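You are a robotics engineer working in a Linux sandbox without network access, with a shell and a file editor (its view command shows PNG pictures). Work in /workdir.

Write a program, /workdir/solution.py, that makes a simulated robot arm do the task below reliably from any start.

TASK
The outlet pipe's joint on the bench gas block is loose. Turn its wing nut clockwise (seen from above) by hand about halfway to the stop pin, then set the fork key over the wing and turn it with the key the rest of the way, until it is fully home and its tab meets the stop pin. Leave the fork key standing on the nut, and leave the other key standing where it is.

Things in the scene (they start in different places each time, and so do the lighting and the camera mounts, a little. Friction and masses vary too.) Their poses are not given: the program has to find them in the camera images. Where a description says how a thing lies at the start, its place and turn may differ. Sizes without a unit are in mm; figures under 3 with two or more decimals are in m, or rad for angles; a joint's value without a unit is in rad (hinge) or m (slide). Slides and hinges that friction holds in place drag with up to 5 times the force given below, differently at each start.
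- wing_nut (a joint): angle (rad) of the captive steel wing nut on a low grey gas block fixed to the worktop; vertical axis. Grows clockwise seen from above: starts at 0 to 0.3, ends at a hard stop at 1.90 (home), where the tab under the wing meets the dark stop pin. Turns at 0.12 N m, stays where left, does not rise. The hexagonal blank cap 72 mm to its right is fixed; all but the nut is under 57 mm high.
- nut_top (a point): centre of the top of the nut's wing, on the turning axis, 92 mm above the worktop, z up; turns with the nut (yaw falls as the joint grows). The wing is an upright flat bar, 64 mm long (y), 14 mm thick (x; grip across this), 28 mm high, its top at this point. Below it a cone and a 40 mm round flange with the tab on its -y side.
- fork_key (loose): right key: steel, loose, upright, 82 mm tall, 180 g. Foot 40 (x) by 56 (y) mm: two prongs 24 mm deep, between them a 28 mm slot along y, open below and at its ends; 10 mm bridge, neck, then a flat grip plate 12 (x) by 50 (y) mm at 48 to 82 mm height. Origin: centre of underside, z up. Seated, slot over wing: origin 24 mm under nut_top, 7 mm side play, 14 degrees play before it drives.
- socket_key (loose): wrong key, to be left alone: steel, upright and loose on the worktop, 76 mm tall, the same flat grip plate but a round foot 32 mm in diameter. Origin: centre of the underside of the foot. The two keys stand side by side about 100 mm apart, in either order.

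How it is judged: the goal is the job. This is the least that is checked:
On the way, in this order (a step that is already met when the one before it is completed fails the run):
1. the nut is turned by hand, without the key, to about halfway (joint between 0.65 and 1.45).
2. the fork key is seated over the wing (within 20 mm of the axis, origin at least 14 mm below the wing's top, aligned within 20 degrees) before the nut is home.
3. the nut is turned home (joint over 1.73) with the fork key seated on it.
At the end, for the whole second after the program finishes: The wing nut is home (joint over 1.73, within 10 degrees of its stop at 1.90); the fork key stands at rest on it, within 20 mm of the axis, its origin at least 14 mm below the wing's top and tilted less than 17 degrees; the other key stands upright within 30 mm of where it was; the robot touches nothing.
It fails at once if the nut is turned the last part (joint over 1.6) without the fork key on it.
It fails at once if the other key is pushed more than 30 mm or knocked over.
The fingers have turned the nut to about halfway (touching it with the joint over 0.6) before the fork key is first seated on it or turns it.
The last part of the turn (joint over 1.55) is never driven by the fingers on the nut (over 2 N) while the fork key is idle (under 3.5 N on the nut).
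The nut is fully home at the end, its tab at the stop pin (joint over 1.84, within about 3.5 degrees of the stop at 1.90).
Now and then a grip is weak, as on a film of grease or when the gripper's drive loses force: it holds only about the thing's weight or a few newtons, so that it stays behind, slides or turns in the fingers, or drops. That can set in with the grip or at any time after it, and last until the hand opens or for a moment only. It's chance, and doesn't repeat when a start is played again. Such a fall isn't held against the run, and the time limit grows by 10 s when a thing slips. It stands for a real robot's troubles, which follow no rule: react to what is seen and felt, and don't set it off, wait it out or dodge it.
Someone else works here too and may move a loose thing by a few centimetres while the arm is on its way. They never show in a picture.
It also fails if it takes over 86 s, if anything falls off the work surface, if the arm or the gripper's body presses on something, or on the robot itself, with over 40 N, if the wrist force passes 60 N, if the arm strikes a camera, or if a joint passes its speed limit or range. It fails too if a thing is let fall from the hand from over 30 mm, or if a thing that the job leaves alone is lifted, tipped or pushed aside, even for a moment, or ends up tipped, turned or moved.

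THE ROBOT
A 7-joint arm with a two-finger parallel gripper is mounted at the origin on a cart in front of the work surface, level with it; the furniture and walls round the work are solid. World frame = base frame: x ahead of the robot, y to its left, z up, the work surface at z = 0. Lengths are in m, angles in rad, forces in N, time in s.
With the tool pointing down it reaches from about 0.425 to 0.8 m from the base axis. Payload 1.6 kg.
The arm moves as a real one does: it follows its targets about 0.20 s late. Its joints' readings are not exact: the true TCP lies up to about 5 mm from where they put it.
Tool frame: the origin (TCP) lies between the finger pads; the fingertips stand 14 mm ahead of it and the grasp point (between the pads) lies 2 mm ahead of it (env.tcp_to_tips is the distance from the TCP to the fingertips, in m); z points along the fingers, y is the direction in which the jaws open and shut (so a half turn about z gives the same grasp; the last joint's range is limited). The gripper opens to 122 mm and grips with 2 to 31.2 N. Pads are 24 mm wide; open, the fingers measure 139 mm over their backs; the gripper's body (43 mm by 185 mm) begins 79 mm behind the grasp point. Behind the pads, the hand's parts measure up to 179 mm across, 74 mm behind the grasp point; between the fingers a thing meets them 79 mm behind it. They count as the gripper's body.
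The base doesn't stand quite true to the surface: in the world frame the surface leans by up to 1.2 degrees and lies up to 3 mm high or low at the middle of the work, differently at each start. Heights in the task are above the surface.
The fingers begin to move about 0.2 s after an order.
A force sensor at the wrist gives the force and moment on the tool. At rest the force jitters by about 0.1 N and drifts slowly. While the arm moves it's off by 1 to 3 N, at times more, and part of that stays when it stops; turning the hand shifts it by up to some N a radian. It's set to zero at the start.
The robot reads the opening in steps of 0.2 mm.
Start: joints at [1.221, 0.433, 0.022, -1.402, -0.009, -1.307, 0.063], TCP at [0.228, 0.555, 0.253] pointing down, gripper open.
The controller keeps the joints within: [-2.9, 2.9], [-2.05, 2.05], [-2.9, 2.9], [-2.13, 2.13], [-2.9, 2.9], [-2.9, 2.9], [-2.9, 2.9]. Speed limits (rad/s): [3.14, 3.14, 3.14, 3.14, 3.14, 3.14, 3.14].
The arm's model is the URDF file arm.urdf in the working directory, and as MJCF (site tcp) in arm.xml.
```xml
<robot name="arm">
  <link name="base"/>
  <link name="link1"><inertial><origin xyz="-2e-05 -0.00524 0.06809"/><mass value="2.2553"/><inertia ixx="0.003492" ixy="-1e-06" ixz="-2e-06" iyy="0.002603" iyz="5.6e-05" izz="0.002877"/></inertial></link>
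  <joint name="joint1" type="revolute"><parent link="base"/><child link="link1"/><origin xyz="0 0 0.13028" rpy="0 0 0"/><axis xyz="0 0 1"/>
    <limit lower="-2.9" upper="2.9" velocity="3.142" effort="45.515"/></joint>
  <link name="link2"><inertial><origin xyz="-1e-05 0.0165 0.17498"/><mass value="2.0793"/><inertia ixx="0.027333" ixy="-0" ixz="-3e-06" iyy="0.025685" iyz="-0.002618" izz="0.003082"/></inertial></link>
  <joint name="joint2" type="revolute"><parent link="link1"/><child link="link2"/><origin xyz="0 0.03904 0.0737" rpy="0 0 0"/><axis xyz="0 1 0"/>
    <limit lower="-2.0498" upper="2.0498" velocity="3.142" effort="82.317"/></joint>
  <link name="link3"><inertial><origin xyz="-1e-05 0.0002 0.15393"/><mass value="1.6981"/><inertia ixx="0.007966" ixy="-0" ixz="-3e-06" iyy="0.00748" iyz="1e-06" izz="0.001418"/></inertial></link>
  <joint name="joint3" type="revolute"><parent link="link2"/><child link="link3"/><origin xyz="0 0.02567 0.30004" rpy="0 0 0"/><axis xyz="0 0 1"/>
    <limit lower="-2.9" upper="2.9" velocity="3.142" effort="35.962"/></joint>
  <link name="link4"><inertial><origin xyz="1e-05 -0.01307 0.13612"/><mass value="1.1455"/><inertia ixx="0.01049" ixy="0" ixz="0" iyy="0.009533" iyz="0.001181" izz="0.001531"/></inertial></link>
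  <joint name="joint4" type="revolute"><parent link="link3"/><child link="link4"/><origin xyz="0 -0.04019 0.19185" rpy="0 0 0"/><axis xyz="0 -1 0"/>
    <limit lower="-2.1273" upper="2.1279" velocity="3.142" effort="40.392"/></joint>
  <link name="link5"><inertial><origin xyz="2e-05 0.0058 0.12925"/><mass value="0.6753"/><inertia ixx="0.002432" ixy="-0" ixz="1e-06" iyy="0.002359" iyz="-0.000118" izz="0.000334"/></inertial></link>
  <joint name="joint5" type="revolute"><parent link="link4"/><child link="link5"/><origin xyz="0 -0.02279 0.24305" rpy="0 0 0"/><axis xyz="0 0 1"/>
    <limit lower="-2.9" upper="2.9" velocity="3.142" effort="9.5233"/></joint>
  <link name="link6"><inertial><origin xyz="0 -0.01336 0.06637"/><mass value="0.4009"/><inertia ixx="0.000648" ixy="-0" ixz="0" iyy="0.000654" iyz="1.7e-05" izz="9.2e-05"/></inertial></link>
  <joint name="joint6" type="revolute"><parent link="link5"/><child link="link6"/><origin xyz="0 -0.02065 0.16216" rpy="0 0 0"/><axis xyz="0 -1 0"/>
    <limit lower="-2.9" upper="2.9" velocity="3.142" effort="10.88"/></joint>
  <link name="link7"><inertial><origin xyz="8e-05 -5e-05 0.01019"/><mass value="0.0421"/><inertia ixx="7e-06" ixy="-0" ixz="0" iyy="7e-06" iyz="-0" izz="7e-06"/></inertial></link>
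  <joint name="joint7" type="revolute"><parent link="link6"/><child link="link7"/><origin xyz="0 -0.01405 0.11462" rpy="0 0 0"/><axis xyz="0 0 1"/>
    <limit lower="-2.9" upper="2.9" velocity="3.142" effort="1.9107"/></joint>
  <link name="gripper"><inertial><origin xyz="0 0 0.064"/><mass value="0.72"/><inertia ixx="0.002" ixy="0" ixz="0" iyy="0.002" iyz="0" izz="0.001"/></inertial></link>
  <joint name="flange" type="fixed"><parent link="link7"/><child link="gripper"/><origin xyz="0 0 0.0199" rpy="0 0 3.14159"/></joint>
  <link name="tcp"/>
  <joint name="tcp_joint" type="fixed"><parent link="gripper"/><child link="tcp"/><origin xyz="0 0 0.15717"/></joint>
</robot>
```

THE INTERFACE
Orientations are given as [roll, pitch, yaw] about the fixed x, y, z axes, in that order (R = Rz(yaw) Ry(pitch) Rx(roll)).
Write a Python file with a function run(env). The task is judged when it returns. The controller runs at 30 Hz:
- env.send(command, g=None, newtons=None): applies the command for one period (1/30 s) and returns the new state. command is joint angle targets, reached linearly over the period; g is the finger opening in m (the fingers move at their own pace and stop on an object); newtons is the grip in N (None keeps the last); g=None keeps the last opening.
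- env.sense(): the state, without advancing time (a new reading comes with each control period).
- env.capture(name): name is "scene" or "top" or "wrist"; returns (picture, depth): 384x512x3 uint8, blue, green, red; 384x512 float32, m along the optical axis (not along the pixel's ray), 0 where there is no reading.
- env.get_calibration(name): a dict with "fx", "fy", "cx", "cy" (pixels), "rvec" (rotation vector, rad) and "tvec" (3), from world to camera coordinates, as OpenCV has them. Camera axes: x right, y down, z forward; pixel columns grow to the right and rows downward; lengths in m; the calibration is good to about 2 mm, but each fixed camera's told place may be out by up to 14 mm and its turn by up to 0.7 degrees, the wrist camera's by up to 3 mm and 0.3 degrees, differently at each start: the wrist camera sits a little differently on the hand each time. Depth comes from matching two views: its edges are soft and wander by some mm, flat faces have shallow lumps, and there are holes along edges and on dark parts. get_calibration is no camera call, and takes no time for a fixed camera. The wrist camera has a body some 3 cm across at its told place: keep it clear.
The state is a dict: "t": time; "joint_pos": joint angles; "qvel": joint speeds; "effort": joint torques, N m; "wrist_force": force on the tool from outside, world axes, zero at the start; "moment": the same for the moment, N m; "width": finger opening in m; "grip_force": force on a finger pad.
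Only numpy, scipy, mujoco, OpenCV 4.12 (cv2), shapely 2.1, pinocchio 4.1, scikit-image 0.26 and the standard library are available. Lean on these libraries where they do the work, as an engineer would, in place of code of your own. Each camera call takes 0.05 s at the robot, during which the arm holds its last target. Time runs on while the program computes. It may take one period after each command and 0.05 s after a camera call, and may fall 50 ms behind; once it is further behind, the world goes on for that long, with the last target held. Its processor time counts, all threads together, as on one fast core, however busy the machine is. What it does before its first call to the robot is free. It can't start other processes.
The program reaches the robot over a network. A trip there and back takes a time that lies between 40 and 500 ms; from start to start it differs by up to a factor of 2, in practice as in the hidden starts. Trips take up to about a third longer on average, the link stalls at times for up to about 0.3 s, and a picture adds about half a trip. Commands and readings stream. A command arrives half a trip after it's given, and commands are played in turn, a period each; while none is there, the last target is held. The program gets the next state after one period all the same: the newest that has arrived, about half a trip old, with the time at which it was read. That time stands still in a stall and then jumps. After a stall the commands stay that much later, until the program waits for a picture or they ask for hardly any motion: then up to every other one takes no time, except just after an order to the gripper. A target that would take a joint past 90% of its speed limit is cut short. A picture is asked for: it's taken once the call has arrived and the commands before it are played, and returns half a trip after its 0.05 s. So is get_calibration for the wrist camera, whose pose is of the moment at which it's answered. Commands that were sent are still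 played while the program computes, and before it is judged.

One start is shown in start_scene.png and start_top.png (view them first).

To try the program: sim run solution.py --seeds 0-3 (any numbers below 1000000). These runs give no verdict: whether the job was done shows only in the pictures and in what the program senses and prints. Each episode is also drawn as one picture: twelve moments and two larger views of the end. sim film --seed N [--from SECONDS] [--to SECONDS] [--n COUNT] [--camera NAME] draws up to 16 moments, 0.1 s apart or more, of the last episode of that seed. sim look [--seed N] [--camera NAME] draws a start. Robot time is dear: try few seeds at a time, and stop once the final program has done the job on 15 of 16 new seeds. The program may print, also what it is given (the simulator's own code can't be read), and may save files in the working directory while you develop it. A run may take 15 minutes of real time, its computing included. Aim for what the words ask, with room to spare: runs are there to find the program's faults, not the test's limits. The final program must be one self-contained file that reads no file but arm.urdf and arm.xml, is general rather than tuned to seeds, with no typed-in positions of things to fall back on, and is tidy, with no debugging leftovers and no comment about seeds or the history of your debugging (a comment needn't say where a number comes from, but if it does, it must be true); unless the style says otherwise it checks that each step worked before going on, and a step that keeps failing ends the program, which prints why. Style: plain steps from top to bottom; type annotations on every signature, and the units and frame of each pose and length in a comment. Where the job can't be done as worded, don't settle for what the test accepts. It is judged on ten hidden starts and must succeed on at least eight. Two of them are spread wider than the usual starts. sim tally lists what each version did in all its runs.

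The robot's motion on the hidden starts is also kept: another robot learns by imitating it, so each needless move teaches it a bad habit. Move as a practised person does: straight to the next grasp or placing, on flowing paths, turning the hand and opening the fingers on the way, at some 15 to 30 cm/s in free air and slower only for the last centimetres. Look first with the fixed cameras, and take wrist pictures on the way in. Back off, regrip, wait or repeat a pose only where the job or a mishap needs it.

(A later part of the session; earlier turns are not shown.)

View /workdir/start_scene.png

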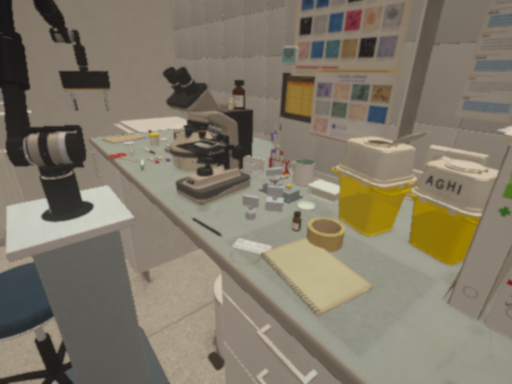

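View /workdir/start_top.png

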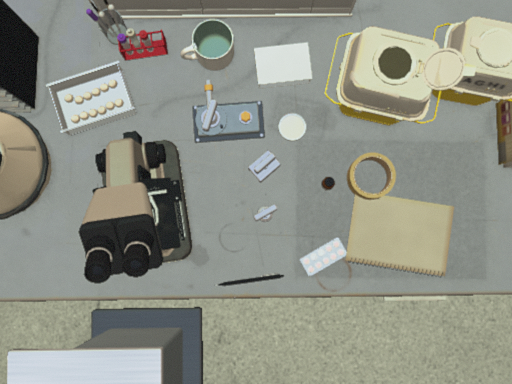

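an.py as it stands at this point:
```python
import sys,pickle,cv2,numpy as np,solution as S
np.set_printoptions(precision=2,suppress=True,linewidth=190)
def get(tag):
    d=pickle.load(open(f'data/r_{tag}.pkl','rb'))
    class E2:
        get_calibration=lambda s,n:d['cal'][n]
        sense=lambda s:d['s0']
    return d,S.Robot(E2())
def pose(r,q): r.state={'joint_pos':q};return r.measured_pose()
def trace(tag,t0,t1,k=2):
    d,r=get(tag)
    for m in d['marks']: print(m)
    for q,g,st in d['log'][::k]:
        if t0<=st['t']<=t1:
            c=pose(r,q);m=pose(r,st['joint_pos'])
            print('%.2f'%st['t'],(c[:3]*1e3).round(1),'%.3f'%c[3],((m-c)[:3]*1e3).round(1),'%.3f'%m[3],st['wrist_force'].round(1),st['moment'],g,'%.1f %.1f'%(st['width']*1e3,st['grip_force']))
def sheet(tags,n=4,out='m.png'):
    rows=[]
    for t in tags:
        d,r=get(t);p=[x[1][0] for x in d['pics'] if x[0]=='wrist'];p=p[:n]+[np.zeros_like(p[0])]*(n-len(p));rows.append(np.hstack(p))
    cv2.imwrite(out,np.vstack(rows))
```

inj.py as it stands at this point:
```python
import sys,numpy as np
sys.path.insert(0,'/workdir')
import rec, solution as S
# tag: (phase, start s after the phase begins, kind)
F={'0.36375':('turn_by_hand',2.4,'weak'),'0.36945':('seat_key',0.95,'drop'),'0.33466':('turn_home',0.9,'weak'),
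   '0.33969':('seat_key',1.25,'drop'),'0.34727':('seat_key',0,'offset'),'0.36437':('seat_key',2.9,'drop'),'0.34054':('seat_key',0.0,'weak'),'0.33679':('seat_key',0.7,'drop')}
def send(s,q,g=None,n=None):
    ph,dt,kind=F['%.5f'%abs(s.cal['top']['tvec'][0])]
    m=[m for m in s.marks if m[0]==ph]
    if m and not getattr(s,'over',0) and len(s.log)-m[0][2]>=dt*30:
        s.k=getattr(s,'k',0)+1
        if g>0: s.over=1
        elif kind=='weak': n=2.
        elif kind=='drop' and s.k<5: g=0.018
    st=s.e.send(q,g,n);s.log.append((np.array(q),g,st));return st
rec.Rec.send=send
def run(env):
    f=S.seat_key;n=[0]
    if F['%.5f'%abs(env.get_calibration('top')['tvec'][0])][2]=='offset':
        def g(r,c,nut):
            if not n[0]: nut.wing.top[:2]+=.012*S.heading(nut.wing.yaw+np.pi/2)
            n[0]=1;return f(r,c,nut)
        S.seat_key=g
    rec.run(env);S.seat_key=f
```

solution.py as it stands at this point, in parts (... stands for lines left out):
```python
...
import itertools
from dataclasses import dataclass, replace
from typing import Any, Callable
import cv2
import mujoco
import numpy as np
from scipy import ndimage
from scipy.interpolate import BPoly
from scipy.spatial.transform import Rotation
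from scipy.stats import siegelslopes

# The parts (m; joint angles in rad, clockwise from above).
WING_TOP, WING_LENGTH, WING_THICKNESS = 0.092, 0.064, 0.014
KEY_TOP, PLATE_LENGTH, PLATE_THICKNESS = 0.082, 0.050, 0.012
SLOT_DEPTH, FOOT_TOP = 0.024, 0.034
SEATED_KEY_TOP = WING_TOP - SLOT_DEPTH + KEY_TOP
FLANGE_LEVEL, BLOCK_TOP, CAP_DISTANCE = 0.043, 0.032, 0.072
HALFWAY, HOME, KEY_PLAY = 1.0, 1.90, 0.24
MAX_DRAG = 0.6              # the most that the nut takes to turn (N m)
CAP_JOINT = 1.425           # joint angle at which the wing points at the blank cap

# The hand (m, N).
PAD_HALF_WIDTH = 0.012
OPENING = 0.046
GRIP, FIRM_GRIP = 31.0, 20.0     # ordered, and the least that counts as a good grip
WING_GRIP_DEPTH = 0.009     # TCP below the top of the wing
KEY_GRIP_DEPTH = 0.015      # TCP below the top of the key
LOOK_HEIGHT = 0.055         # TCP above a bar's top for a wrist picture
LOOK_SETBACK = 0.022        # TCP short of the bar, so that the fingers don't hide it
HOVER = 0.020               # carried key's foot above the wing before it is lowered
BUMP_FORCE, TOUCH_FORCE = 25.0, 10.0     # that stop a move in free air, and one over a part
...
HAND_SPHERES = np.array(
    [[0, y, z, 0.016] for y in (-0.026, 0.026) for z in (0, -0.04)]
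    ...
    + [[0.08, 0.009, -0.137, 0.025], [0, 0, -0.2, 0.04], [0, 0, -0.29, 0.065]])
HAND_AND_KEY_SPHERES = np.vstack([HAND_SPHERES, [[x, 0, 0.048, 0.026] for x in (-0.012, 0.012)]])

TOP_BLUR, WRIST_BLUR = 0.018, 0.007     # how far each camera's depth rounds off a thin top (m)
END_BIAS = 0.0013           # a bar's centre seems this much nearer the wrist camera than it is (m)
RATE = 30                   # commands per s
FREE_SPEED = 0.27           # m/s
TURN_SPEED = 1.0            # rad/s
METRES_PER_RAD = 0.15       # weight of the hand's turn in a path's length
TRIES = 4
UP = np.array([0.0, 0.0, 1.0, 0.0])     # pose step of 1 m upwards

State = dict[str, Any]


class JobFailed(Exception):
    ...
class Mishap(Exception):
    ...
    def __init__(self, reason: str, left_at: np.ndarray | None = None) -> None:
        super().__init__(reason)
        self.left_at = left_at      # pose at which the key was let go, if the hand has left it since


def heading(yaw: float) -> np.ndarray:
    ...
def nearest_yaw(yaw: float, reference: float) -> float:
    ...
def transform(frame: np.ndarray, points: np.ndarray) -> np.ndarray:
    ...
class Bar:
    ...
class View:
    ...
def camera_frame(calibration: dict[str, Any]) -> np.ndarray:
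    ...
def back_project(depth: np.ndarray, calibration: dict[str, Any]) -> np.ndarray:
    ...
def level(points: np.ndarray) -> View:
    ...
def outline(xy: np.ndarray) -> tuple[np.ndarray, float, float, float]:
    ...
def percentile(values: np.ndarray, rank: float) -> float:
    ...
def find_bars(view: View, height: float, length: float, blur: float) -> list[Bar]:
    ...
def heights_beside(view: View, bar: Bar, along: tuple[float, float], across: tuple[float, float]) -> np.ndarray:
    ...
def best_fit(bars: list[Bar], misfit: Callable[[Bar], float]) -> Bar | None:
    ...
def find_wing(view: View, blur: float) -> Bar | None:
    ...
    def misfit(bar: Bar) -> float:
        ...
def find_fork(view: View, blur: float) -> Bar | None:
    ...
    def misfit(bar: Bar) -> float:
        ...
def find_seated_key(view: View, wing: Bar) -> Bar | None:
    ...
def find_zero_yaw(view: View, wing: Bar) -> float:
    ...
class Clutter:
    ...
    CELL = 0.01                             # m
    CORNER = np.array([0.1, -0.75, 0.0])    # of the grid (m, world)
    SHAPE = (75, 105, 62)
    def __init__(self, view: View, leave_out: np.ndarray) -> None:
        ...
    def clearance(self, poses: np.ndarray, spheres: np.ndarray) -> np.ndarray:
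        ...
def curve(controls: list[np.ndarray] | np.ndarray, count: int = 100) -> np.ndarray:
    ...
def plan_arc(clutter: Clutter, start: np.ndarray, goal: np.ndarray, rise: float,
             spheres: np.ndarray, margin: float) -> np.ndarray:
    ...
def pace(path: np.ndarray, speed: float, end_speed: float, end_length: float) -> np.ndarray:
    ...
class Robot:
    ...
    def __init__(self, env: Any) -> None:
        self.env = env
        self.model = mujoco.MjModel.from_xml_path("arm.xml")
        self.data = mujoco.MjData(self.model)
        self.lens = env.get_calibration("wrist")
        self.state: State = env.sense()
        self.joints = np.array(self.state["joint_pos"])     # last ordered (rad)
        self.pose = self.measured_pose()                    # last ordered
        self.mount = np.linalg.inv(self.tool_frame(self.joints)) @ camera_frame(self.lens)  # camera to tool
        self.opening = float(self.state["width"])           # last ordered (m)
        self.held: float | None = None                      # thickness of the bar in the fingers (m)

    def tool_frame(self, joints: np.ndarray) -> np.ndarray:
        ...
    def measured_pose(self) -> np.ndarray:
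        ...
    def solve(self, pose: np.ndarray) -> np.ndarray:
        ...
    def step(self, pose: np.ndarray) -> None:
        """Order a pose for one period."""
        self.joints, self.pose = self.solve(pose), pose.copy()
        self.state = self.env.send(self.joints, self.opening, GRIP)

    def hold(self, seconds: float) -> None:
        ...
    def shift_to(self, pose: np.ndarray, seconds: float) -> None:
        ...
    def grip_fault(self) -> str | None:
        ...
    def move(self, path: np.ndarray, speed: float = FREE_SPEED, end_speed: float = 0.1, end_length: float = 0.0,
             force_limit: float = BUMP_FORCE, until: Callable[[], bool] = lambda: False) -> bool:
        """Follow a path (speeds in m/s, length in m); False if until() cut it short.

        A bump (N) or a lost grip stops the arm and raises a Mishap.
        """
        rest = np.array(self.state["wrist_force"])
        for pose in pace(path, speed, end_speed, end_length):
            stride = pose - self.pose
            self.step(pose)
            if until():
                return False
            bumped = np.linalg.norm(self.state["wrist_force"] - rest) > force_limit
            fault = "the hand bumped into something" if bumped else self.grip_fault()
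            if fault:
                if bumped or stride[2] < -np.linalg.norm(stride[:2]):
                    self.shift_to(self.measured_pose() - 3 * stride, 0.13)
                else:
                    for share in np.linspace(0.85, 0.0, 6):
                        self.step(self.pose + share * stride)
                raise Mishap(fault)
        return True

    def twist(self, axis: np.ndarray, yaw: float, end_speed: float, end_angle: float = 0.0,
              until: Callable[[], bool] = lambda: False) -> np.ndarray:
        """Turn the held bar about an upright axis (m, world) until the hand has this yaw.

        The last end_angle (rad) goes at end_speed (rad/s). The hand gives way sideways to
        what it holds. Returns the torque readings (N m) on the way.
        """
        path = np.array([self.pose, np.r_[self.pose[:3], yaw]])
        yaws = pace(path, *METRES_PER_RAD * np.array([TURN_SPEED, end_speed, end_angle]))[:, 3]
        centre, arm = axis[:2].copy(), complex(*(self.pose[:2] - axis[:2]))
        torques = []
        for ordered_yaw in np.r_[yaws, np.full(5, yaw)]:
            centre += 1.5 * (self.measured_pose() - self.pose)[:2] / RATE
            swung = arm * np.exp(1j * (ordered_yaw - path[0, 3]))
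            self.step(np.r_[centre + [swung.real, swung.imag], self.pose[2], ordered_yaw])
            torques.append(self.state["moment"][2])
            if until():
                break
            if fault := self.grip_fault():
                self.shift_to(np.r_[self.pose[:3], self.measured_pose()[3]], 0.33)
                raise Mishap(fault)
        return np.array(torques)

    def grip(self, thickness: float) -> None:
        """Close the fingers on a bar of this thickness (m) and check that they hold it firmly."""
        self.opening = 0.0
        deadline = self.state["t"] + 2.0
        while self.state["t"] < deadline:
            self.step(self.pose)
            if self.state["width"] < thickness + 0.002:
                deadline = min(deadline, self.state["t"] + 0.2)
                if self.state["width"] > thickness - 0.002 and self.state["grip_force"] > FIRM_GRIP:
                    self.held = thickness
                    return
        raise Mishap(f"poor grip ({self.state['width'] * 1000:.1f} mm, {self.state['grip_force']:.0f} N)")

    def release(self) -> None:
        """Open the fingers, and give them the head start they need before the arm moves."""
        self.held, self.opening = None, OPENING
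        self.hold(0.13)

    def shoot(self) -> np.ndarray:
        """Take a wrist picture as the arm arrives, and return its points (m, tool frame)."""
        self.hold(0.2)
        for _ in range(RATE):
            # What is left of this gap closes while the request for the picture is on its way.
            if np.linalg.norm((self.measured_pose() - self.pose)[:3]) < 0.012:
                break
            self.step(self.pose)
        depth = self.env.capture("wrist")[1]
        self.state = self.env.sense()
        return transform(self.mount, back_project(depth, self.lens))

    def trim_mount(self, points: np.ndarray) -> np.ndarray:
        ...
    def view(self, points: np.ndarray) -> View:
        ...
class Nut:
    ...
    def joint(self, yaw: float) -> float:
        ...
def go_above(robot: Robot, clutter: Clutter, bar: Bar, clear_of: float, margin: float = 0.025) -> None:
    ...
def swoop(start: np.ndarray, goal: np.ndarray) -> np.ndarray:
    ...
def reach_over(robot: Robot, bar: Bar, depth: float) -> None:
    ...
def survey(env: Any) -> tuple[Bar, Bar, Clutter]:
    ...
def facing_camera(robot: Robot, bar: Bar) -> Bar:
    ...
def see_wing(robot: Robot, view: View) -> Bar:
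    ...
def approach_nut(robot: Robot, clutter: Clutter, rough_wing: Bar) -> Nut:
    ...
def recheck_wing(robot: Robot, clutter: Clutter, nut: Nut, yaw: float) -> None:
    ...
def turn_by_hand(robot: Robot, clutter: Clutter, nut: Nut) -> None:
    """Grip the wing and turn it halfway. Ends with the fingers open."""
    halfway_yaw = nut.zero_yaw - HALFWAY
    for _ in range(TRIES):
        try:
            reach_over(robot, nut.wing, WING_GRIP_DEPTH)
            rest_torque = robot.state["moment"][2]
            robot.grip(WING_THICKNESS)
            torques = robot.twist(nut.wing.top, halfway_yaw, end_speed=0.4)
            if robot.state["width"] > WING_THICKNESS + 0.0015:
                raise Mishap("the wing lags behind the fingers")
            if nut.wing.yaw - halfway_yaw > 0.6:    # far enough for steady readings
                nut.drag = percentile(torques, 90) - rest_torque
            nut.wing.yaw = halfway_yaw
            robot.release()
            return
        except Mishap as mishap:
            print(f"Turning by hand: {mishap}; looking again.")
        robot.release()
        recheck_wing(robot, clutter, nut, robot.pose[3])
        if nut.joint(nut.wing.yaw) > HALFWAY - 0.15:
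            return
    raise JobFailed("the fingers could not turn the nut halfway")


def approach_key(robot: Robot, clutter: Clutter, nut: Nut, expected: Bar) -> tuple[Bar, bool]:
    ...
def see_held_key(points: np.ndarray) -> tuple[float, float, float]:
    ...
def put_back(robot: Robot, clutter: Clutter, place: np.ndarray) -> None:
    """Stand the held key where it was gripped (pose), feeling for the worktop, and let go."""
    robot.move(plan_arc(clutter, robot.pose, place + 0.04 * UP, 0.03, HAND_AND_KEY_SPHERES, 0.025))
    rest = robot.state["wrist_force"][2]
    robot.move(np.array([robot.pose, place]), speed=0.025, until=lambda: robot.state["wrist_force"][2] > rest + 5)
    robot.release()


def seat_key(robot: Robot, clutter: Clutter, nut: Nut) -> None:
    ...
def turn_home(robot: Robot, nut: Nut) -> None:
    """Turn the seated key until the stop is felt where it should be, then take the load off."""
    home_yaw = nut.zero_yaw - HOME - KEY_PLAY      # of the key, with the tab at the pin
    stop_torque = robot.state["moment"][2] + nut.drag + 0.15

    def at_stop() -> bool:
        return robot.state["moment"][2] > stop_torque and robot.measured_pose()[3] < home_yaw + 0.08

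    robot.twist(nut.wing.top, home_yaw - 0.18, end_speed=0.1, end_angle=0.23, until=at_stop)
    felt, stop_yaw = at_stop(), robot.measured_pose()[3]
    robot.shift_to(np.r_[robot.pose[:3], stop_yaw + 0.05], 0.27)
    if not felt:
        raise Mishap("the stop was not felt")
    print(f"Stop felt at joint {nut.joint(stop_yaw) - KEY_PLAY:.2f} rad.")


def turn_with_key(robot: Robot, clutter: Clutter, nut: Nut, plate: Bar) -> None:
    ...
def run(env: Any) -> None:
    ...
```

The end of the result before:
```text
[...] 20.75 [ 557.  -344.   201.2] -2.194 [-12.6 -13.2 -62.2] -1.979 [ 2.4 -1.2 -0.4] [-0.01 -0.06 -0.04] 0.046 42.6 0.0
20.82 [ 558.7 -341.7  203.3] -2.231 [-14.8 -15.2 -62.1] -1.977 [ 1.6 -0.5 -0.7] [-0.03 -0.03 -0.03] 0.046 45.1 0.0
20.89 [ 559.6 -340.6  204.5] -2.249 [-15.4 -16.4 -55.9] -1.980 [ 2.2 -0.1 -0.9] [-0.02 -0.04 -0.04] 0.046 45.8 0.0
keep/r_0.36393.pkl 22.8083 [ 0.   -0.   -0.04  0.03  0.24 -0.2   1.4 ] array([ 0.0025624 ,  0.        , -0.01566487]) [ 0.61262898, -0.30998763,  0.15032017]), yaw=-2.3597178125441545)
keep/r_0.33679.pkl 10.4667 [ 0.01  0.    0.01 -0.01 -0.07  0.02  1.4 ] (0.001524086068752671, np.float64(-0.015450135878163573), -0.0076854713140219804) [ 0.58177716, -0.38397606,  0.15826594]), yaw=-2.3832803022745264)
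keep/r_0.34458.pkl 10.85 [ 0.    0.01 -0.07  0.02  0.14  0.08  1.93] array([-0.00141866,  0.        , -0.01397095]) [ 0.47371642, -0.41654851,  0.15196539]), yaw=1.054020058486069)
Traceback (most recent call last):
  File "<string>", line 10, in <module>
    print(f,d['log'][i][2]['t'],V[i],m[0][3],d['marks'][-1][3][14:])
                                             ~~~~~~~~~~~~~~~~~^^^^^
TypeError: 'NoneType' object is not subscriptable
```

```bash
cd /workdir; python - <<'E'
s=open('solution.py').read()
def rep(a,b):
    global s
    assert s.count(a)==1,a
    s=s.replace(a,b)
rep("TURN_SPEED = 1.0            # rad/s\n","TURN_SPEED = 0.75           # rad/s\nWRIST_GIVE = 0.09           # wind-up of the wrist and pads under load (rad per N m)\n")
rep("self.env.send(self.joints, self.opening, GRIP)","self.env.send(self.joints, self.opening, self.newtons)")
rep("        self.held: float","        self.newtons = GRIP                                 # last ordered (N)\n        self.held: float")
rep("        self.opening = 0.0\n","        self.opening, self.newtons = 0.0, GRIP\n")
rep('''            if fault := self.grip_fault():
                self.shift_to(np.r_[self.pose[:3], self.measured_pose()[3]], 0.33)
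                raise Mishap(fault)
''','''            if self.grip_fault() or self.state["grip_force"] < FIRM_GRIP:
                # Keep the grip as weak as it is: snapping shut on a skewed bar would whip the wrist.
                self.newtons = float(np.clip(self.state["grip_force"], 2.0, GRIP))
                fault = self.grip_fault() or "the grip went weak"
                self.shift_to(np.r_[self.pose[:3], self.measured_pose()[3]], 0.4)
                raise Mishap(fault)
''')
rep('''    def shoot(self)''','''    def release_fully(self) -> None:
        """Open the fingers and wait until they are open, as a part may be caught between them."""
        self.release()
        for _ in range(2 * RATE):
            if self.state["width"] > OPENING - 0.015:
                return
            self.step(self.pose)
        raise JobFailed("the fingers do not open")

    def shoot(self)''')
rep('''            if fault:
                if bumped''','''            if fault:
                where = self.measured_pose()
                if bumped''')
rep("self.shift_to(self.measured_pose() - 3 * stride, 0.13)","self.shift_to(where - 3 * stride, 0.13)")
rep('''                raise Mishap(fault)
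        return True''','''                raise Mishap(fault, where)
        return True''')
rep("# pose at which the key was let go, if the hand has left it since","# pose at which the part was left, if the hand has moved on since")
rep('''            nut.wing.yaw = halfway_yaw
            robot.release()
''','''            nut.wing.yaw = halfway_yaw + WRIST_GIVE * nut.drag
            robot.shift_to(np.r_[robot.pose[:3], nut.wing.yaw], 0.17)   # takes the load off
            robot.release()
''')
rep('''        robot.release()
        recheck_wing(robot, clutter, nut, robot.pose[3])''','''        robot.release_fully()
        recheck_wing(robot, clutter, nut, robot.pose[3])''')
rep('''rest + 5)
    robot.release()''','''rest + 5)
    robot.shift_to(np.r_[place[:2], robot.measured_pose()[2], place[3]], 0.13)
    robot.release_fully()''')
rep('''    robot.move(np.array([robot.pose, place]), speed=0.025, until=lambda: robot.state["wrist_force"][2] > rest + 5)
    robot.shift_to(np.r_[place[:2], robot.measured_pose()[2], place[3]], 0.13)
''','''    if not robot.move(np.array([robot.pose, place]), speed=0.02,
                      until=lambda: robot.state["wrist_force"][2] > rest + 5.0):
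        robot.shift_to(robot.measured_pose(), 0.13)
''')
rep('''        robot.release()
        on_nut''','''        robot.release_fully()
        on_nut''')
rep("end_speed=0.1, end_angle=0.23","end_speed=0.08, end_angle=0.21")
rep("stop_yaw + 0.05]","stop_yaw + 0.06]")
rep("HALFWAY, HOME, KEY_PLAY = 1.0,","HALFWAY, HOME, KEY_PLAY = 1.02,")
open('solution.py','w').write(s)
s=open('inj.py').read()
s=s.replace("'0.36945':('seat_key',0.95,'drop')","'0.36945':('turn_home',1.0,'weak')").replace("'0.33679':('seat_key',0.7,'drop')","'0.33679':('seat_key',0.3,'drop')").replace("'0.33969':('seat_key',1.25,'drop')","'0.33969':('seat_key',0.9,'weak')")
s=s.replace("'0.33466':('turn_home',0.9,'weak')","'0.33466':('turn_home',2.6,'weak')").replace("n=2.","n=max(2.,min(n,31*.45**s.k))")
open('inj.py','w').write(s)
E
sim run inj.py --seeds 11-14; sim run inj.py --seeds 18
```

```text
seed 11: ran (30.61 s, 0.08 s of it while the program computed)
  peaks (forces smoothed over 0.04 s; joint_speed as a share of its limit): {'wrist_N': 3.52, 'joint_speed': 0.47}
  printed:
    Turning by hand: the grip went weak; looking again.
    Stop felt at joint 1.91 rad.
    Done: the nut is home and the fork key stands on it.
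    tag 0.36375 [('approach_nut', 0.7), ('turn_by_hand', 6.6), ('reach_over', 6.6), ('reach_over', 11.8), ('approach_key', 16.0), ('reach_over', 18.3), ('seat_key', 20.4), ('turn_home', 24.3)]
seed 12: ran (30.67 s, 0.19 s of it while the program computed)
  peaks (forces smoothed over 0.04 s; joint_speed as a share of its limit): {'wrist_N': 5.93, 'joint_speed': 0.77}
  printed:
    Turning with the key: the grip went weak; looking again.
    Stop felt at joint 1.97 rad.
    Done: the nut is home and the fork key stands on it.
    tag 0.36945 [('approach_nut', 0.6), ('turn_by_hand', 6.5), ('reach_over', 6.5), ('approach_key', 10.7), ('reach_over', 12.8), ('seat_key', 14.8), ('turn_home', 18.5), ('approach_key', 20.8), ('reach_over', 22.2), ('turn_home', 24.3)]
seed 13: ran (25.09 s, 0.08 s of it while the program computed)
  peaks (forces smoothed over 0.04 s; joint_speed as a share of its limit): {'wrist_N': 3.78, 'joint_speed': 0.9}; upsets: ['fork_key was moved 32 mm at 5.7 s']
  printed:
    Stop felt at joint 1.89 rad.
    Done: the nut is home and the fork key stands on it.
    tag 0.33466 [('approach_nut', 0.7), ('turn_by_hand', 6.8), ('reach_over', 6.8), ('approach_key', 10.9), ('reach_over', 12.9), ('seat_key', 15.1), ('turn_home', 18.7)]
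seed 14: ran (30.54 s, 0.17 s of it while the program computed)
  peaks (forces smoothed over 0.04 s; joint_speed as a share of its limit): {'wrist_N': 6.57, 'joint_speed': 0.35}
  printed:
    Turning with the key: the grip went weak; looking again.
    Stop felt at joint 1.90 rad.
    Done: the nut is home and the fork key stands on it.
    tag 0.33969 [('approach_nut', 0.8), ('turn_by_hand', 6.7), ('reach_over', 6.7), ('approach_key', 10.8), ('reach_over', 13.3), ('seat_key', 15.4), ('turn_home', 19.6), ('approach_key', 20.7), ('reach_over', 22.2), ('turn_home', 24.3)]
seed 11 drawn, picture: /workdir/pics/film_42_11.png
seed 12 drawn, picture: /workdir/pics/film_42_12.png
seed 13 drawn, picture: /workdir/pics/film_42_13.png
seed 14 drawn, picture: /workdir/pics/film_42_14.png
4 run
seed 18: ran (29.87 s, 0.1 s of it while the program computed)
  peaks (forces smoothed over 0.04 s; joint_speed as a share of its limit): {'wrist_N': 5.69, 'joint_speed': 0.29}; upsets: ['fork_key was moved 35 mm at 6.0 s']
  printed:
    Turning with the key: the part turned in the fingers; looking again.
    Stop felt at joint 1.92 rad.
    Done: the nut is home and the fork key stands on it.
    tag 0.33679 [('approach_nut', 0.7), ('turn_by_hand', 6.6), ('reach_over', 6.6), ('approach_key', 10.6), ('reach_over', 12.6), ('seat_key', 14.7), ('approach_key', 16.4), ('reach_over', 18.0), ('seat_key', 20.1), ('turn_home', 23.6)]
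seed 18 drawn, picture: /workdir/pics/film_43_18.png
1 run
```

```bash
cd /workdir; python -c "
from an import *
trace('0.33466',21,23.5,2);trace('0.36945',24.3,28.5,3);trace('0.33969',9,11.5,2)
o=[]
for t in ['0.36375','0.36945','0.33466','0.33969']:
    d,r=get(t);l=d['pics'][-1][1][0];o.append(cv2.resize(l[120:260,185:305],None,fx=4,fy=4,interpolation=cv2.INTER_CUBIC));print(d['marks'][0][3],d['marks'][-1][3])
cv2.imwrite('m.png',np.hstack(o))
"| grep -v "^\['"
```

View /workdir/m.png

```text
21.00 [ 546.1 -358.4  138.6] -2.418 [ 0.1  0.  -0.1] -2.357 [ 2.4 -1.1 -2.8] [-0.09 -0.02  0.21] 0.0 11.8 31.0
21.05 [ 546.1 -358.4  138.6] -2.424 [ 0.1  0.  -0.1] -2.367 [ 2.2 -1.  -2.7] [-0.09 -0.02  0.21] 0.0 11.8 31.0
21.12 [ 546.1 -358.4  138.6] -2.429 [ 0.1  0.  -0.1] -2.379 [ 2.3 -1.  -2.4] [-0.08 -0.03  0.21] 0.0 11.8 31.0
21.19 [ 546.2 -358.4  138.6] -2.434 [ 0.1  0.  -0.1] -2.387 [ 2.4 -1.  -2.3] [-0.08 -0.02  0.22] 0.0 11.8 31.0
21.26 [ 546.2 -358.4  138.6] -2.440 [ 0.1  0.  -0.1] -2.393 [ 2.6 -0.9 -2.7] [-0.08 -0.01  0.25] 0.0 11.8 31.0
21.33 [ 546.2 -358.4  138.6] -2.445 [ 0.1  0.1 -0.1] -2.396 [ 2.3 -1.  -2.5] [-0.13  0.01  0.36] 0.0 11.8 31.0
21.39 [ 546.2 -358.4  138.6] -2.434 [ 0.1  0.  -0.1] -2.399 [ 2.  -1.4 -2. ] [-0.13  0.01  0.44] 0.0 11.8 31.1
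21.46 [ 546.2 -358.4  138.6] -2.406 [ 0.1  0.  -0. ] -2.403 [ 2.1 -1.1 -2.5] [-0.13  0.01  0.54] 0.0 11.8 31.1
21.51 [ 546.2 -358.4  138.6] -2.379 [ 0.2  0.1 -0. ] -2.405 [ 2.2 -1.4 -2.6] [-0.09  0.01  0.6 ] 0.0 12.0 31.2
21.51 [ 546.2 -358.4  138.6] -2.351 [ 0.2  0.1 -0. ] -2.405 [ 2.2 -1.4 -2.6] [-0.09  0.01  0.6 ] 0.0 12.0 31.2
21.51 [ 546.2 -358.4  138.6] -2.338 [ 0.2  0.1 -0. ] -2.405 [ 2.2 -1.4 -2.6] [-0.09  0.01  0.6 ] 0.046 12.0 31.2
21.51 [ 546.2 -358.4  138.6] -2.338 [ 0.2  0.1 -0. ] -2.405 [ 2.2 -1.4 -2.6] [-0.09  0.01  0.6 ] 0.046 12.0 31.2
21.79 [ 546.2 -358.4  138.6] -2.338 [ 0.9  0.9 -0.1] -2.452 [ 2.3 -0.7 -2.2] [ 0.01 -0.09  0.01] 0.046 13.2 2.9
21.87 [ 546.2 -358.4  139.1] -2.338 [ 0.9  0.9 -0.7] -2.447 [ 2.7 -0.5 -2.1] [ 0.06 -0.11  0.01] 0.046 13.0 2.8
21.93 [ 546.2 -358.4  142.4] -2.338 [ 0.8  0.8 -4. ] -2.444 [ 2.5 -0.4 -1.8] [ 0.05 -0.11 -0.01] 0.046 13.0 2.0
21.98 [ 546.2 -358.4  150.3] -2.338 [  0.5   0.6 -11.9] -2.441 [ 2.8 -0.6 -1.9] [ 0.05 -0.1  -0.01] 0.046 13.0 2.0
22.07 [ 546.2 -358.4  162.4] -2.338 [  0.2   0.3 -23.9] -2.431 [ 2.7 -0.6 -2.1] [ 0.   -0.08 -0.01] 0.046 12.8 1.9
22.13 [ 546.2 -358.4  175.7] -2.338 [  0.2   0.3 -37.2] -2.413 [ 2.7 -1.1 -2.3] [-0.01 -0.08 -0.01] 0.046 12.5 2.0
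22.20 [ 546.2 -358.4  187.8] -2.338 [  0.2   0.3 -49.3] -2.393 [ 2.7 -1.1 -2.2] [-0.05 -0.04 -0.05] 0.046 12.0 30.7
22.26 [ 546.2 -358.4  197.5] -2.338 [ -0.1   0.2 -59. ] -2.376 [ 2.3 -0.5 -2. ] [-0.02 -0.05 -0.04] 0.046 12.0 30.7
22.33 [ 546.2 -358.4  204.1] -2.338 [ -0.7   0.3 -65.6] -2.359 [ 2.4 -0.7 -2.1] [-0.03 -0.03 -0.04] 0.046 12.0 30.7
22.39 [ 546.2 -358.4  207.5] -2.338 [ -0.8   0.1 -68.6] -2.350 [ 2.1 -0.5  0.3] [-0.02 -0.05 -0.05] 0.046 15.0 0.0
22.47 [ 546.2 -358.4  208.5] -2.338 [ -0.5  -0.2 -69.4] -2.344 [ 2.3 -0.7 -0. ] [-0.01 -0.05 -0.05] 0.046 27.0 0.0
22.52 [ 546.2 -358.4  208.6] -2.338 [ -0.8   0.1 -70. ] -2.342 [ 2.3 -0.5 -0.2] [-0.01 -0.06 -0.03] 0.046 36.3 0.0
22.59 [ 546.2 -358.4  208.6] -2.338 [ -1.8   0.7 -69. ] -2.340 [ 2.2 -0.5  0.2] [-0.02 -0.05 -0.04] 0.046 43.9 0.0
22.66 [ 546.2 -358.4  208.6] -2.338 [ -2.9   1.2 -67.2] -2.339 [ 2.  -0.8 -1.4] [-0.03 -0.05 -0.04] 0.046 45.5 0.0
22.73 [ 546.2 -358.4  208.6] -2.338 [ -3.    1.  -59.7] -2.339 [ 2.5  0.  -1.5] [-0.02 -0.04 -0.04] 0.046 45.8 0.0
22.80 [ 546.2 -358.4  208.6] -2.338 [ -1.7  -0.  -45.8] -2.339 [ 1.8  0.1 -0.4] [-0.03 -0.06 -0.05] 0.046 46.0 0.0
22.85 [ 546.2 -358.4  208.6] -2.338 [ -1.   -0.5 -36.9] -2.338 [ 2.1 -0.5  0.7] [-0.03 -0.06 -0.04] 0.046 46.0 0.0
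22.93 [ 546.2 -358.4  208.6] -2.338 [ -0.8  -0.8 -24.1] -2.338 [ 1.8 -1.3  0.4] [-0.03 -0.04 -0.04] 0.046 46.0 0.0
22.99 [ 546.2 -358.4  208.6] -2.338 [ -0.7  -0.8 -16.8] -2.338 [ 2.8 -0.1 -0.4] [-0.04 -0.04 -0.04] 0.046 46.0 0.0
23.06 [ 546.2 -358.4  208.6] -2.338 [ -0.5  -0.7 -10.2] -2.338 [ 2.4 -0.3 -0.2] [-0.03 -0.04 -0.04] 0.046 46.0 0.0
24.30 [ 514.4 -403.2  143.1] -1.698 [ 0.1 -0.1  0.1] -1.698 [0.3 0.4 0.9] [-0.01  0.02  0.03] 0.0 16.8 0.0
24.41 [ 514.5 -403.2  143.1] -1.698 [0.9 0.7 0.1] -1.693 [0.3 1.1 1.2] [-0.01 -0.06  0.03] 0.0 12.0 30.7
24.50 [ 514.7 -403.1  143.1] -1.709 [0.9 1.  0.1] -1.693 [0.2 0.4 0.9] [-0.08  0.07  0.03] 0.0 12.0 30.7
24.61 [ 515.  -402.9  143.1] -1.753 [0.6 0.8 0.1] -1.693 [0.2 0.4 1.2] [-0.01  0.06  0.03] 0.0 12.0 30.7
24.71 [ 515.3 -402.8  143.1] -1.823 [0.3 0.6 0.1] -1.694 [0.2 0.4 1. ] [-0.04  0.03  0.03] 0.0 12.0 30.7
24.80 [ 515.5 -402.7  143.1] -1.898 [-0.   0.5  0.1] -1.696 [0.4 0.6 1. ] [-0.02  0.02  0.06] 0.0 12.0 30.7
24.91 [ 515.8 -402.6  143.1] -1.973 [-0.2  0.6  0.1] -1.705 [0.6 0.7 0.6] [ 0.02 -0.    0.26] 0.0 12.0 30.7
25.01 [ 516.  -402.5  143.1] -2.048 [-0.2  0.7  0.1] -1.734 [ 0.1 -0.   1.3] [-0.05  0.07  0.47] 0.0 12.0 30.9
25.11 [ 516.2 -402.4  143.1] -2.123 [-0.2  0.6  0.1] -1.793 [ 0.1 -0.5  1.9] [-0.05 -0.06  0.47] 0.0 12.0 30.9
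25.20 [ 516.5 -402.4  143.1] -2.198 [-0.1  0.6  0.1] -1.855 [ 1.2 -0.   1.5] [-0.09 -0.12  0.47] 0.0 12.0 30.9
25.30 [ 516.7 -402.4  143.1] -2.271 [-0.   0.6  0.1] -1.928 [ 1.5 -1.3  2.6] [-0.14 -0.2   0.47] 0.0 12.0 30.9
25.41 [ 516.9 -402.4  143.1] -2.336 [0.1 0.6 0.1] -2.007 [ 2.  -1.2  2.5] [-0.2  -0.29  0.48] 0.0 12.0 30.9
25.51 [ 517.1 -402.3  143.1] -2.379 [0.3 0.6 0.1] -2.082 [ 1.2 -1.7  3.7] [-0.28 -0.39  0.49] 0.0 12.0 30.9
25.61 [ 517.2 -402.3  143.1] -2.399 [0.5 0.5 0.1] -2.156 [ 2.7 -1.6  3.2] [-0.34 -0.5   0.48] 0.0 12.0 30.9
25.71 [ 517.3 -402.2  143.1] -2.409 [0.7 0.4 0.2] -2.227 [ 2.5 -1.4  2.8] [-0.37 -0.59  0.49] 0.0 12.0 30.9
25.81 [ 517.4 -402.2  143.1] -2.417 [0.9 0.3 0.2] -2.288 [ 2.2 -1.9  2.8] [-0.39 -0.59  0.48] 0.0 12.0 30.9
25.90 [ 517.6 -402.1  143.1] -2.425 [1.  0.2 0.2] -2.330 [ 2.3 -1.7  2.3] [-0.37 -0.59  0.47] 0.0 12.0 30.9
26.01 [ 517.8 -402.1  143.1] -2.433 [1.  0.1 0.3] -2.364 [ 2.7 -2.2  2.6] [-0.4  -0.6   0.48] 0.0 12.0 30.9
26.11 [ 518.  -402.1  143.1] -2.441 [0.9 0.1 0.3] -2.386 [ 3.6 -2.6  1.9] [-0.47 -0.69  0.47] 0.0 12.0 30.9
26.21 [ 518.1 -402.1  143.1] -2.449 [0.8 0.  0.3] -2.401 [ 3.5 -2.7  2.2] [-0.5  -0.75  0.47] 0.0 12.0 30.9
26.30 [ 518.3 -402.1  143.1] -2.457 [ 0.7 -0.   0.3] -2.412 [ 3.6 -2.6  2.1] [-0.52 -0.79  0.49] 0.0 12.0 30.9
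26.40 [ 518.4 -402.2  143.1] -2.465 [ 0.6 -0.1  0.3] -2.423 [ 3.3 -2.7  1.8] [-0.57 -0.84  0.47] 0.0 12.0 30.9
26.50 [ 518.5 -402.2  143.1] -2.473 [ 0.5 -0.1  0.3] -2.433 [ 3.9 -2.8  1.9] [-0.62 -0.88  0.48] 0.0 12.0 30.9
26.61 [ 518.6 -402.2  143.1] -2.481 [ 0.4 -0.1  0.3] -2.444 [ 4.3 -2.8  2.4] [-0.66 -0.92  0.48] 0.0 12.1 31.0
26.70 [ 518.7 -402.2  143.1] -2.489 [ 0.4 -0.1  0.3] -2.452 [ 4.1 -2.8  2.5] [-0.69 -0.96  0.47] 0.0 12.1 31.0
26.81 [ 518.7 -402.3  143.1] -2.497 [ 0.3 -0.1  0.3] -2.461 [ 4.5 -3.   2. ] [-0.69 -0.96  0.48] 0.0 12.1 31.0
26.91 [ 518.8 -402.3  143.1] -2.505 [ 0.3 -0.1  0.3] -2.469 [ 4.4 -3.2  2.4] [-0.69 -0.96  0.48] 0.0 12.1 31.0
27.01 [ 518.9 -402.3  143.1] -2.513 [ 0.3 -0.1  0.3] -2.475 [ 4.6 -3.   2.1] [-0.69 -0.97  0.52] 0.0 12.1 31.0
27.10 [ 518.9 -402.4  143.1] -2.521 [ 0.2 -0.   0.3] -2.480 [ 4.4 -2.6  2.1] [-0.68 -0.97  0.61] 0.0 12.1 31.2
27.21 [ 519.  -402.4  143.1] -2.529 [ 0.2 -0.   0.3] -2.487 [ 4.4 -2.9  2.4] [-0.68 -0.96  0.7 ] 0.0 12.1 31.4
27.31 [ 519.  -402.4  143.1] -2.537 [0.1 0.  0.2] -2.493 [ 4.5 -3.1  2.4] [-0.67 -0.95  0.76] 0.0 12.3 31.6
27.41 [ 519.1 -402.4  143.1] -2.545 [0.1 0.1 0.2] -2.498 [ 4.3 -2.9  2.6] [-0.69 -0.96  0.81] 0.0 12.3 31.8
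27.50 [ 519.1 -402.4  143.1] -2.520 [0.1 0.  0.2] -2.503 [ 4.3 -2.7  2.8] [-0.64 -0.97  0.86] 0.0 12.5 32.1
27.61 [ 519.1 -402.4  143.1] -2.480 [0.1 0.  0.3] -2.509 [ 4.1 -2.9  2.9] [-0.63 -0.97  0.93] 0.0 12.5 32.4
27.70 [ 519.1 -402.4  143.1] -2.440 [0.1 0.1 0.2] -2.514 [ 3.8 -2.8  3. ] [-0.62 -0.95  0.98] 0.0 12.5 32.6
27.81 [ 519.1 -402.4  143.1] -2.440 [0.1 0.1 0.2] -2.517 [ 4.  -2.9  3.3] [-0.6  -0.96  1.01] 0.046 12.7 32.8
27.91 [ 519.1 -402.4  143.2] -2.440 [0.1 0.  0.1] -2.506 [ 3.7 -3.2  3.5] [-0.61 -0.96  0.88] 0.046 12.5 32.1
28.01 [ 519.1 -402.4  146.9] -2.440 [ 0.1 -0.  -3.6] -2.486 [ 4.4 -2.7  3.3] [-0.66 -0.96  0.63] 0.046 12.1 31.2
28.09 [ 519.1 -402.4  160.5] -2.440 [  0.1  -0.1 -17.2] -2.472 [ 4.4 -2.6  3.2] [-0.66 -0.97  0.4 ] 0.046 12.0 30.9
28.20 [ 519.1 -402.4  180.2] -2.440 [ -3.9   4.4 -38.6] -2.482 [ 1.4  2.2 -0.8] [ 0.12 -0.08  0.02] 0.046 17.4 0.1
28.31 [ 519.1 -402.4  197.5] -2.440 [ -3.2   1.1 -56. ] -2.468 [ 0.2 -0.6  2.6] [-0.03  0.07  0.02] 0.046 36.4 0.0
28.40 [ 519.1 -402.4  208.6] -2.440 [ -5.5   1.2 -67.8] -2.461 [ 0.5  0.3 -0.4] [-0.01  0.04  0.03] 0.046 44.6 0.0
9.03 [ 579.6 -400.3   86.7] -0.206 [-0.  -0.3  0.2] -0.168 [0.  0.6 1.8] [-0.19  0.04  0.01] 0.0 14.0 30.9
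9.07 [ 579.6 -400.4   86.7] -0.247 [-0.  -0.2  0.2] -0.168 [0.1 0.6 1.8] [-0.22  0.06  0.  ] 0.0 14.0 30.9
9.17 [ 579.6 -400.4   86.7] -0.295 [-0.  -0.2  0.2] -0.168 [0.  0.7 1.9] [-0.22  0.06  0.  ] 0.0 14.0 30.9
9.22 [ 579.6 -400.4   86.7] -0.345 [-0.  -0.2  0.2] -0.168 [0.2 0.7 2.2] [-0.2   0.06  0.01] 0.0 14.0 30.9
9.30 [ 579.6 -400.4   86.7] -0.395 [-0.  -0.2  0.2] -0.168 [-0.1  0.4  2.1] [-0.22  0.06  0.01] 0.0 14.0 30.9
9.35 [ 579.6 -400.4   86.7] -0.445 [-0.  -0.2  0.2] -0.168 [-0.   0.8  1.9] [-0.19  0.05  0.03] 0.0 14.0 30.9
9.43 [ 579.6 -400.4   86.7] -0.495 [ 0.  -0.1  0.2] -0.174 [-0.1  0.2  2.2] [-0.21  0.04  0.23] 0.0 14.0 30.9
9.49 [ 579.6 -400.5   86.7] -0.545 [-0.  -0.1  0.2] -0.194 [-0.3  0.6  2.4] [-0.18  0.03  0.23] 0.0 14.0 30.9
9.57 [ 579.6 -400.5   86.7] -0.595 [ 0.  -0.1  0.2] -0.230 [-0.6  0.6  2.6] [-0.17  0.04  0.24] 0.0 14.0 30.9
9.63 [ 579.6 -400.5   86.7] -0.645 [ 0.  -0.   0.2] -0.269 [-0.2  0.9  2.6] [-0.15  0.02  0.23] 0.0 14.0 30.9
9.70 [ 579.6 -400.5   86.7] -0.695 [0.  0.  0.2] -0.314 [-0.1  0.6  2.5] [-0.12  0.02  0.24] 0.0 14.0 30.9
9.77 [ 579.6 -400.5   86.7] -0.745 [0.  0.1 0.2] -0.361 [-0.8  0.5  2.3] [-0.11 -0.02  0.25] 0.0 14.0 30.9
9.83 [ 579.6 -400.5   86.7] -0.795 [0.1 0.1 0.2] -0.409 [0.1 0.4 2. ] [-0.09 -0.02  0.23] 0.0 14.0 30.9
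9.89 [ 579.6 -400.5   86.7] -0.845 [0.1 0.1 0.2] -0.452 [-1.   0.8  1.4] [-0.08 -0.03  0.24] 0.0 13.9 30.9
9.96 [ 579.6 -400.4   86.7] -0.893 [0.1 0.1 0.2] -0.502 [-0.6  0.6  2.1] [-0.05 -0.05  0.25] 0.0 13.9 30.9
10.03 [ 579.6 -400.4   86.7] -0.933 [0.1 0.2 0.2] -0.558 [-0.6  0.3  2.1] [-0.04 -0.08  0.24] 0.0 13.9 30.9
10.10 [ 579.6 -400.4   86.7] -0.960 [0.1 0.2 0.2] -0.608 [0.1 0.5 2.6] [-0.02 -0.1   0.25] 0.0 13.9 30.9
10.17 [ 579.6 -400.4   86.7] -0.972 [0.1 0.2 0.2] -0.658 [-0.2  1.3  2.4] [ 0.   -0.12  0.24] 0.0 13.9 30.9
10.23 [ 579.6 -400.4   86.7] -0.975 [0.2 0.2 0.2] -0.708 [-1.2  0.8  2.5] [-0.   -0.14  0.24] 0.0 13.9 30.9
10.29 [ 579.7 -400.3   86.7] -0.975 [0.2 0.2 0.2] -0.751 [-1.   1.2  2.5] [ 0.   -0.16  0.24] 0.0 13.9 30.9
10.37 [ 579.7 -400.3   86.7] -0.975 [0.2 0.2 0.2] -0.806 [-1.   1.1  1.8] [ 0.02 -0.2   0.24] 0.0 13.9 30.9
10.43 [ 579.7 -400.3   86.7] -0.975 [0.2 0.2 0.2] -0.852 [-0.3  0.4  2.4] [ 0.02 -0.2   0.24] 0.0 13.9 30.9
10.50 [ 579.7 -400.3   86.7] -0.971 [0.2 0.2 0.2] -0.891 [-1.   0.7  2.6] [ 0.03 -0.23  0.24] 0.0 13.9 30.9
10.55 [ 579.7 -400.3   86.7] -0.962 [0.2 0.3 0.2] -0.914 [-0.6  1.2  3. ] [ 0.04 -0.24  0.23] 0.0 13.9 30.9
10.63 [ 579.7 -400.3   86.7] -0.953 [0.3 0.3 0.2] -0.941 [-0.8  1.1  2.6] [ 0.03 -0.26  0.23] 0.0 13.9 30.9
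10.70 [ 579.7 -400.3   86.7] -0.953 [0.3 0.3 0.2] -0.954 [-0.7  0.9  2.5] [ 0.04 -0.26  0.22] 0.046 13.9 30.9
10.76 [ 579.7 -400.3   86.7] -0.953 [0.3 0.3 0.2] -0.961 [-0.7  1.2  2.2] [ 0.05 -0.27  0.23] 0.046 13.9 30.9
10.82 [ 579.7 -400.3   86.8] -0.953 [0.3 0.3 0.1] -0.966 [-0.7  1.   2.4] [ 0.03 -0.25  0.24] 0.046 13.9 30.9
10.90 [ 579.7 -400.3   88.5] -0.953 [ 0.3  0.3 -1.6] -0.968 [-0.9  1.2  2.6] [ 0.02 -0.25  0.22] 0.046 13.9 30.9
10.97 [ 579.6 -400.3   94.6] -0.954 [ 0.3  0.2 -7.7] -0.968 [-0.7  1.1  2.7] [ 0.04 -0.26  0.23] 0.046 13.9 30.9
11.03 [ 578.8 -399.9  106.1] -0.959 [  1.2  -0.1 -19.2] -0.967 [-0.6  1.1  2.5] [ 0.03 -0.25  0.13] 0.046 13.9 30.9
11.09 [ 575.6 -398.4  120.3] -0.978 [  4.4  -1.6 -33.4] -0.967 [-0.4  1.4  3.1] [ 0.06 -0.22  0.02] 0.046 13.9 30.9
11.17 [ 568.8 -395.3  132.8] -1.019 [ 10.9  -4.8 -46. ] -0.963 [ 0.1 -0.1  2.6] [-0.02  0.    0.01] 0.046 15.4 0.0
11.22 [ 558.8 -390.8  141.3] -1.080 [ 20.8  -9.1 -55.3] -0.961 [0.3 0.8 1.5] [ 0.02 -0.02  0.01] 0.046 21.9 0.0
11.30 [ 547.  -385.4  146.4] -1.151 [ 32.1 -14.7 -60.1] -0.958 [ 0.6 -0.1  2.4] [-0.01 -0.01  0.01] 0.046 36.8 0.0
11.37 [ 534.6 -379.8  149.3] -1.226 [ 43.2 -19.8 -63.2] -0.957 [0.5 0.4 2.2] [-0.02 -0.04  0.01] 0.046 43.8 0.0
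11.43 [ 522.  -374.1  151.1] -1.302 [ 53.3 -24.1 -64.6] -0.958 [0.1 1.  0.9] [ 0.   -0.01  0.  ] 0.046 45.5 0.0
11.50 [ 509.4 -368.3  152. ] -1.378 [ 64.2 -28.9 -59.2] -0.965 [-0.5  0.8  0.1] [-0.   -0.02  0.02] 0.046 45.8 0.0
Nut(wing=Bar(top=array([ 0.55270167, -0.41777342,  0.08975958]), yaw=np.float64(-0.4432792058030177)), zero_yaw=np.float64(-0.36911374465324065), drag=0.6) Bar(top=array([ 0.55222053, -0.41664449,  0.14826365]), yaw=-2.458144599705289)
Nut(wing=Bar(top=array([ 0.51523522, -0.40653965,  0.09855601]), yaw=np.float64(-0.3578889558281555)), zero_yaw=np.float64(-0.28526872387138), drag=0.6) Bar(top=array([ 0.51812571, -0.39908571,  0.15719821]), yaw=0.8413540477638214)
Nut(wing=Bar(top=array([ 0.54645216, -0.35878028,  0.09428213]), yaw=np.float64(-0.36737362496734205)), zero_yaw=np.float64(-0.264878298161221), drag=0.6) Bar(top=array([ 0.54509671, -0.358853  ,  0.15182821]), yaw=0.8070937023946659)
Nut(wing=Bar(top=array([ 0.57959823, -0.40022984,  0.09571137]), yaw=np.float64(-0.16993335665672005)), zero_yaw=np.float64(0.04522263991062858), drag=0.6) Bar(top=array([ 0.57986388, -0.39637024,  0.15353837]), yaw=1.1040110204983218)
```

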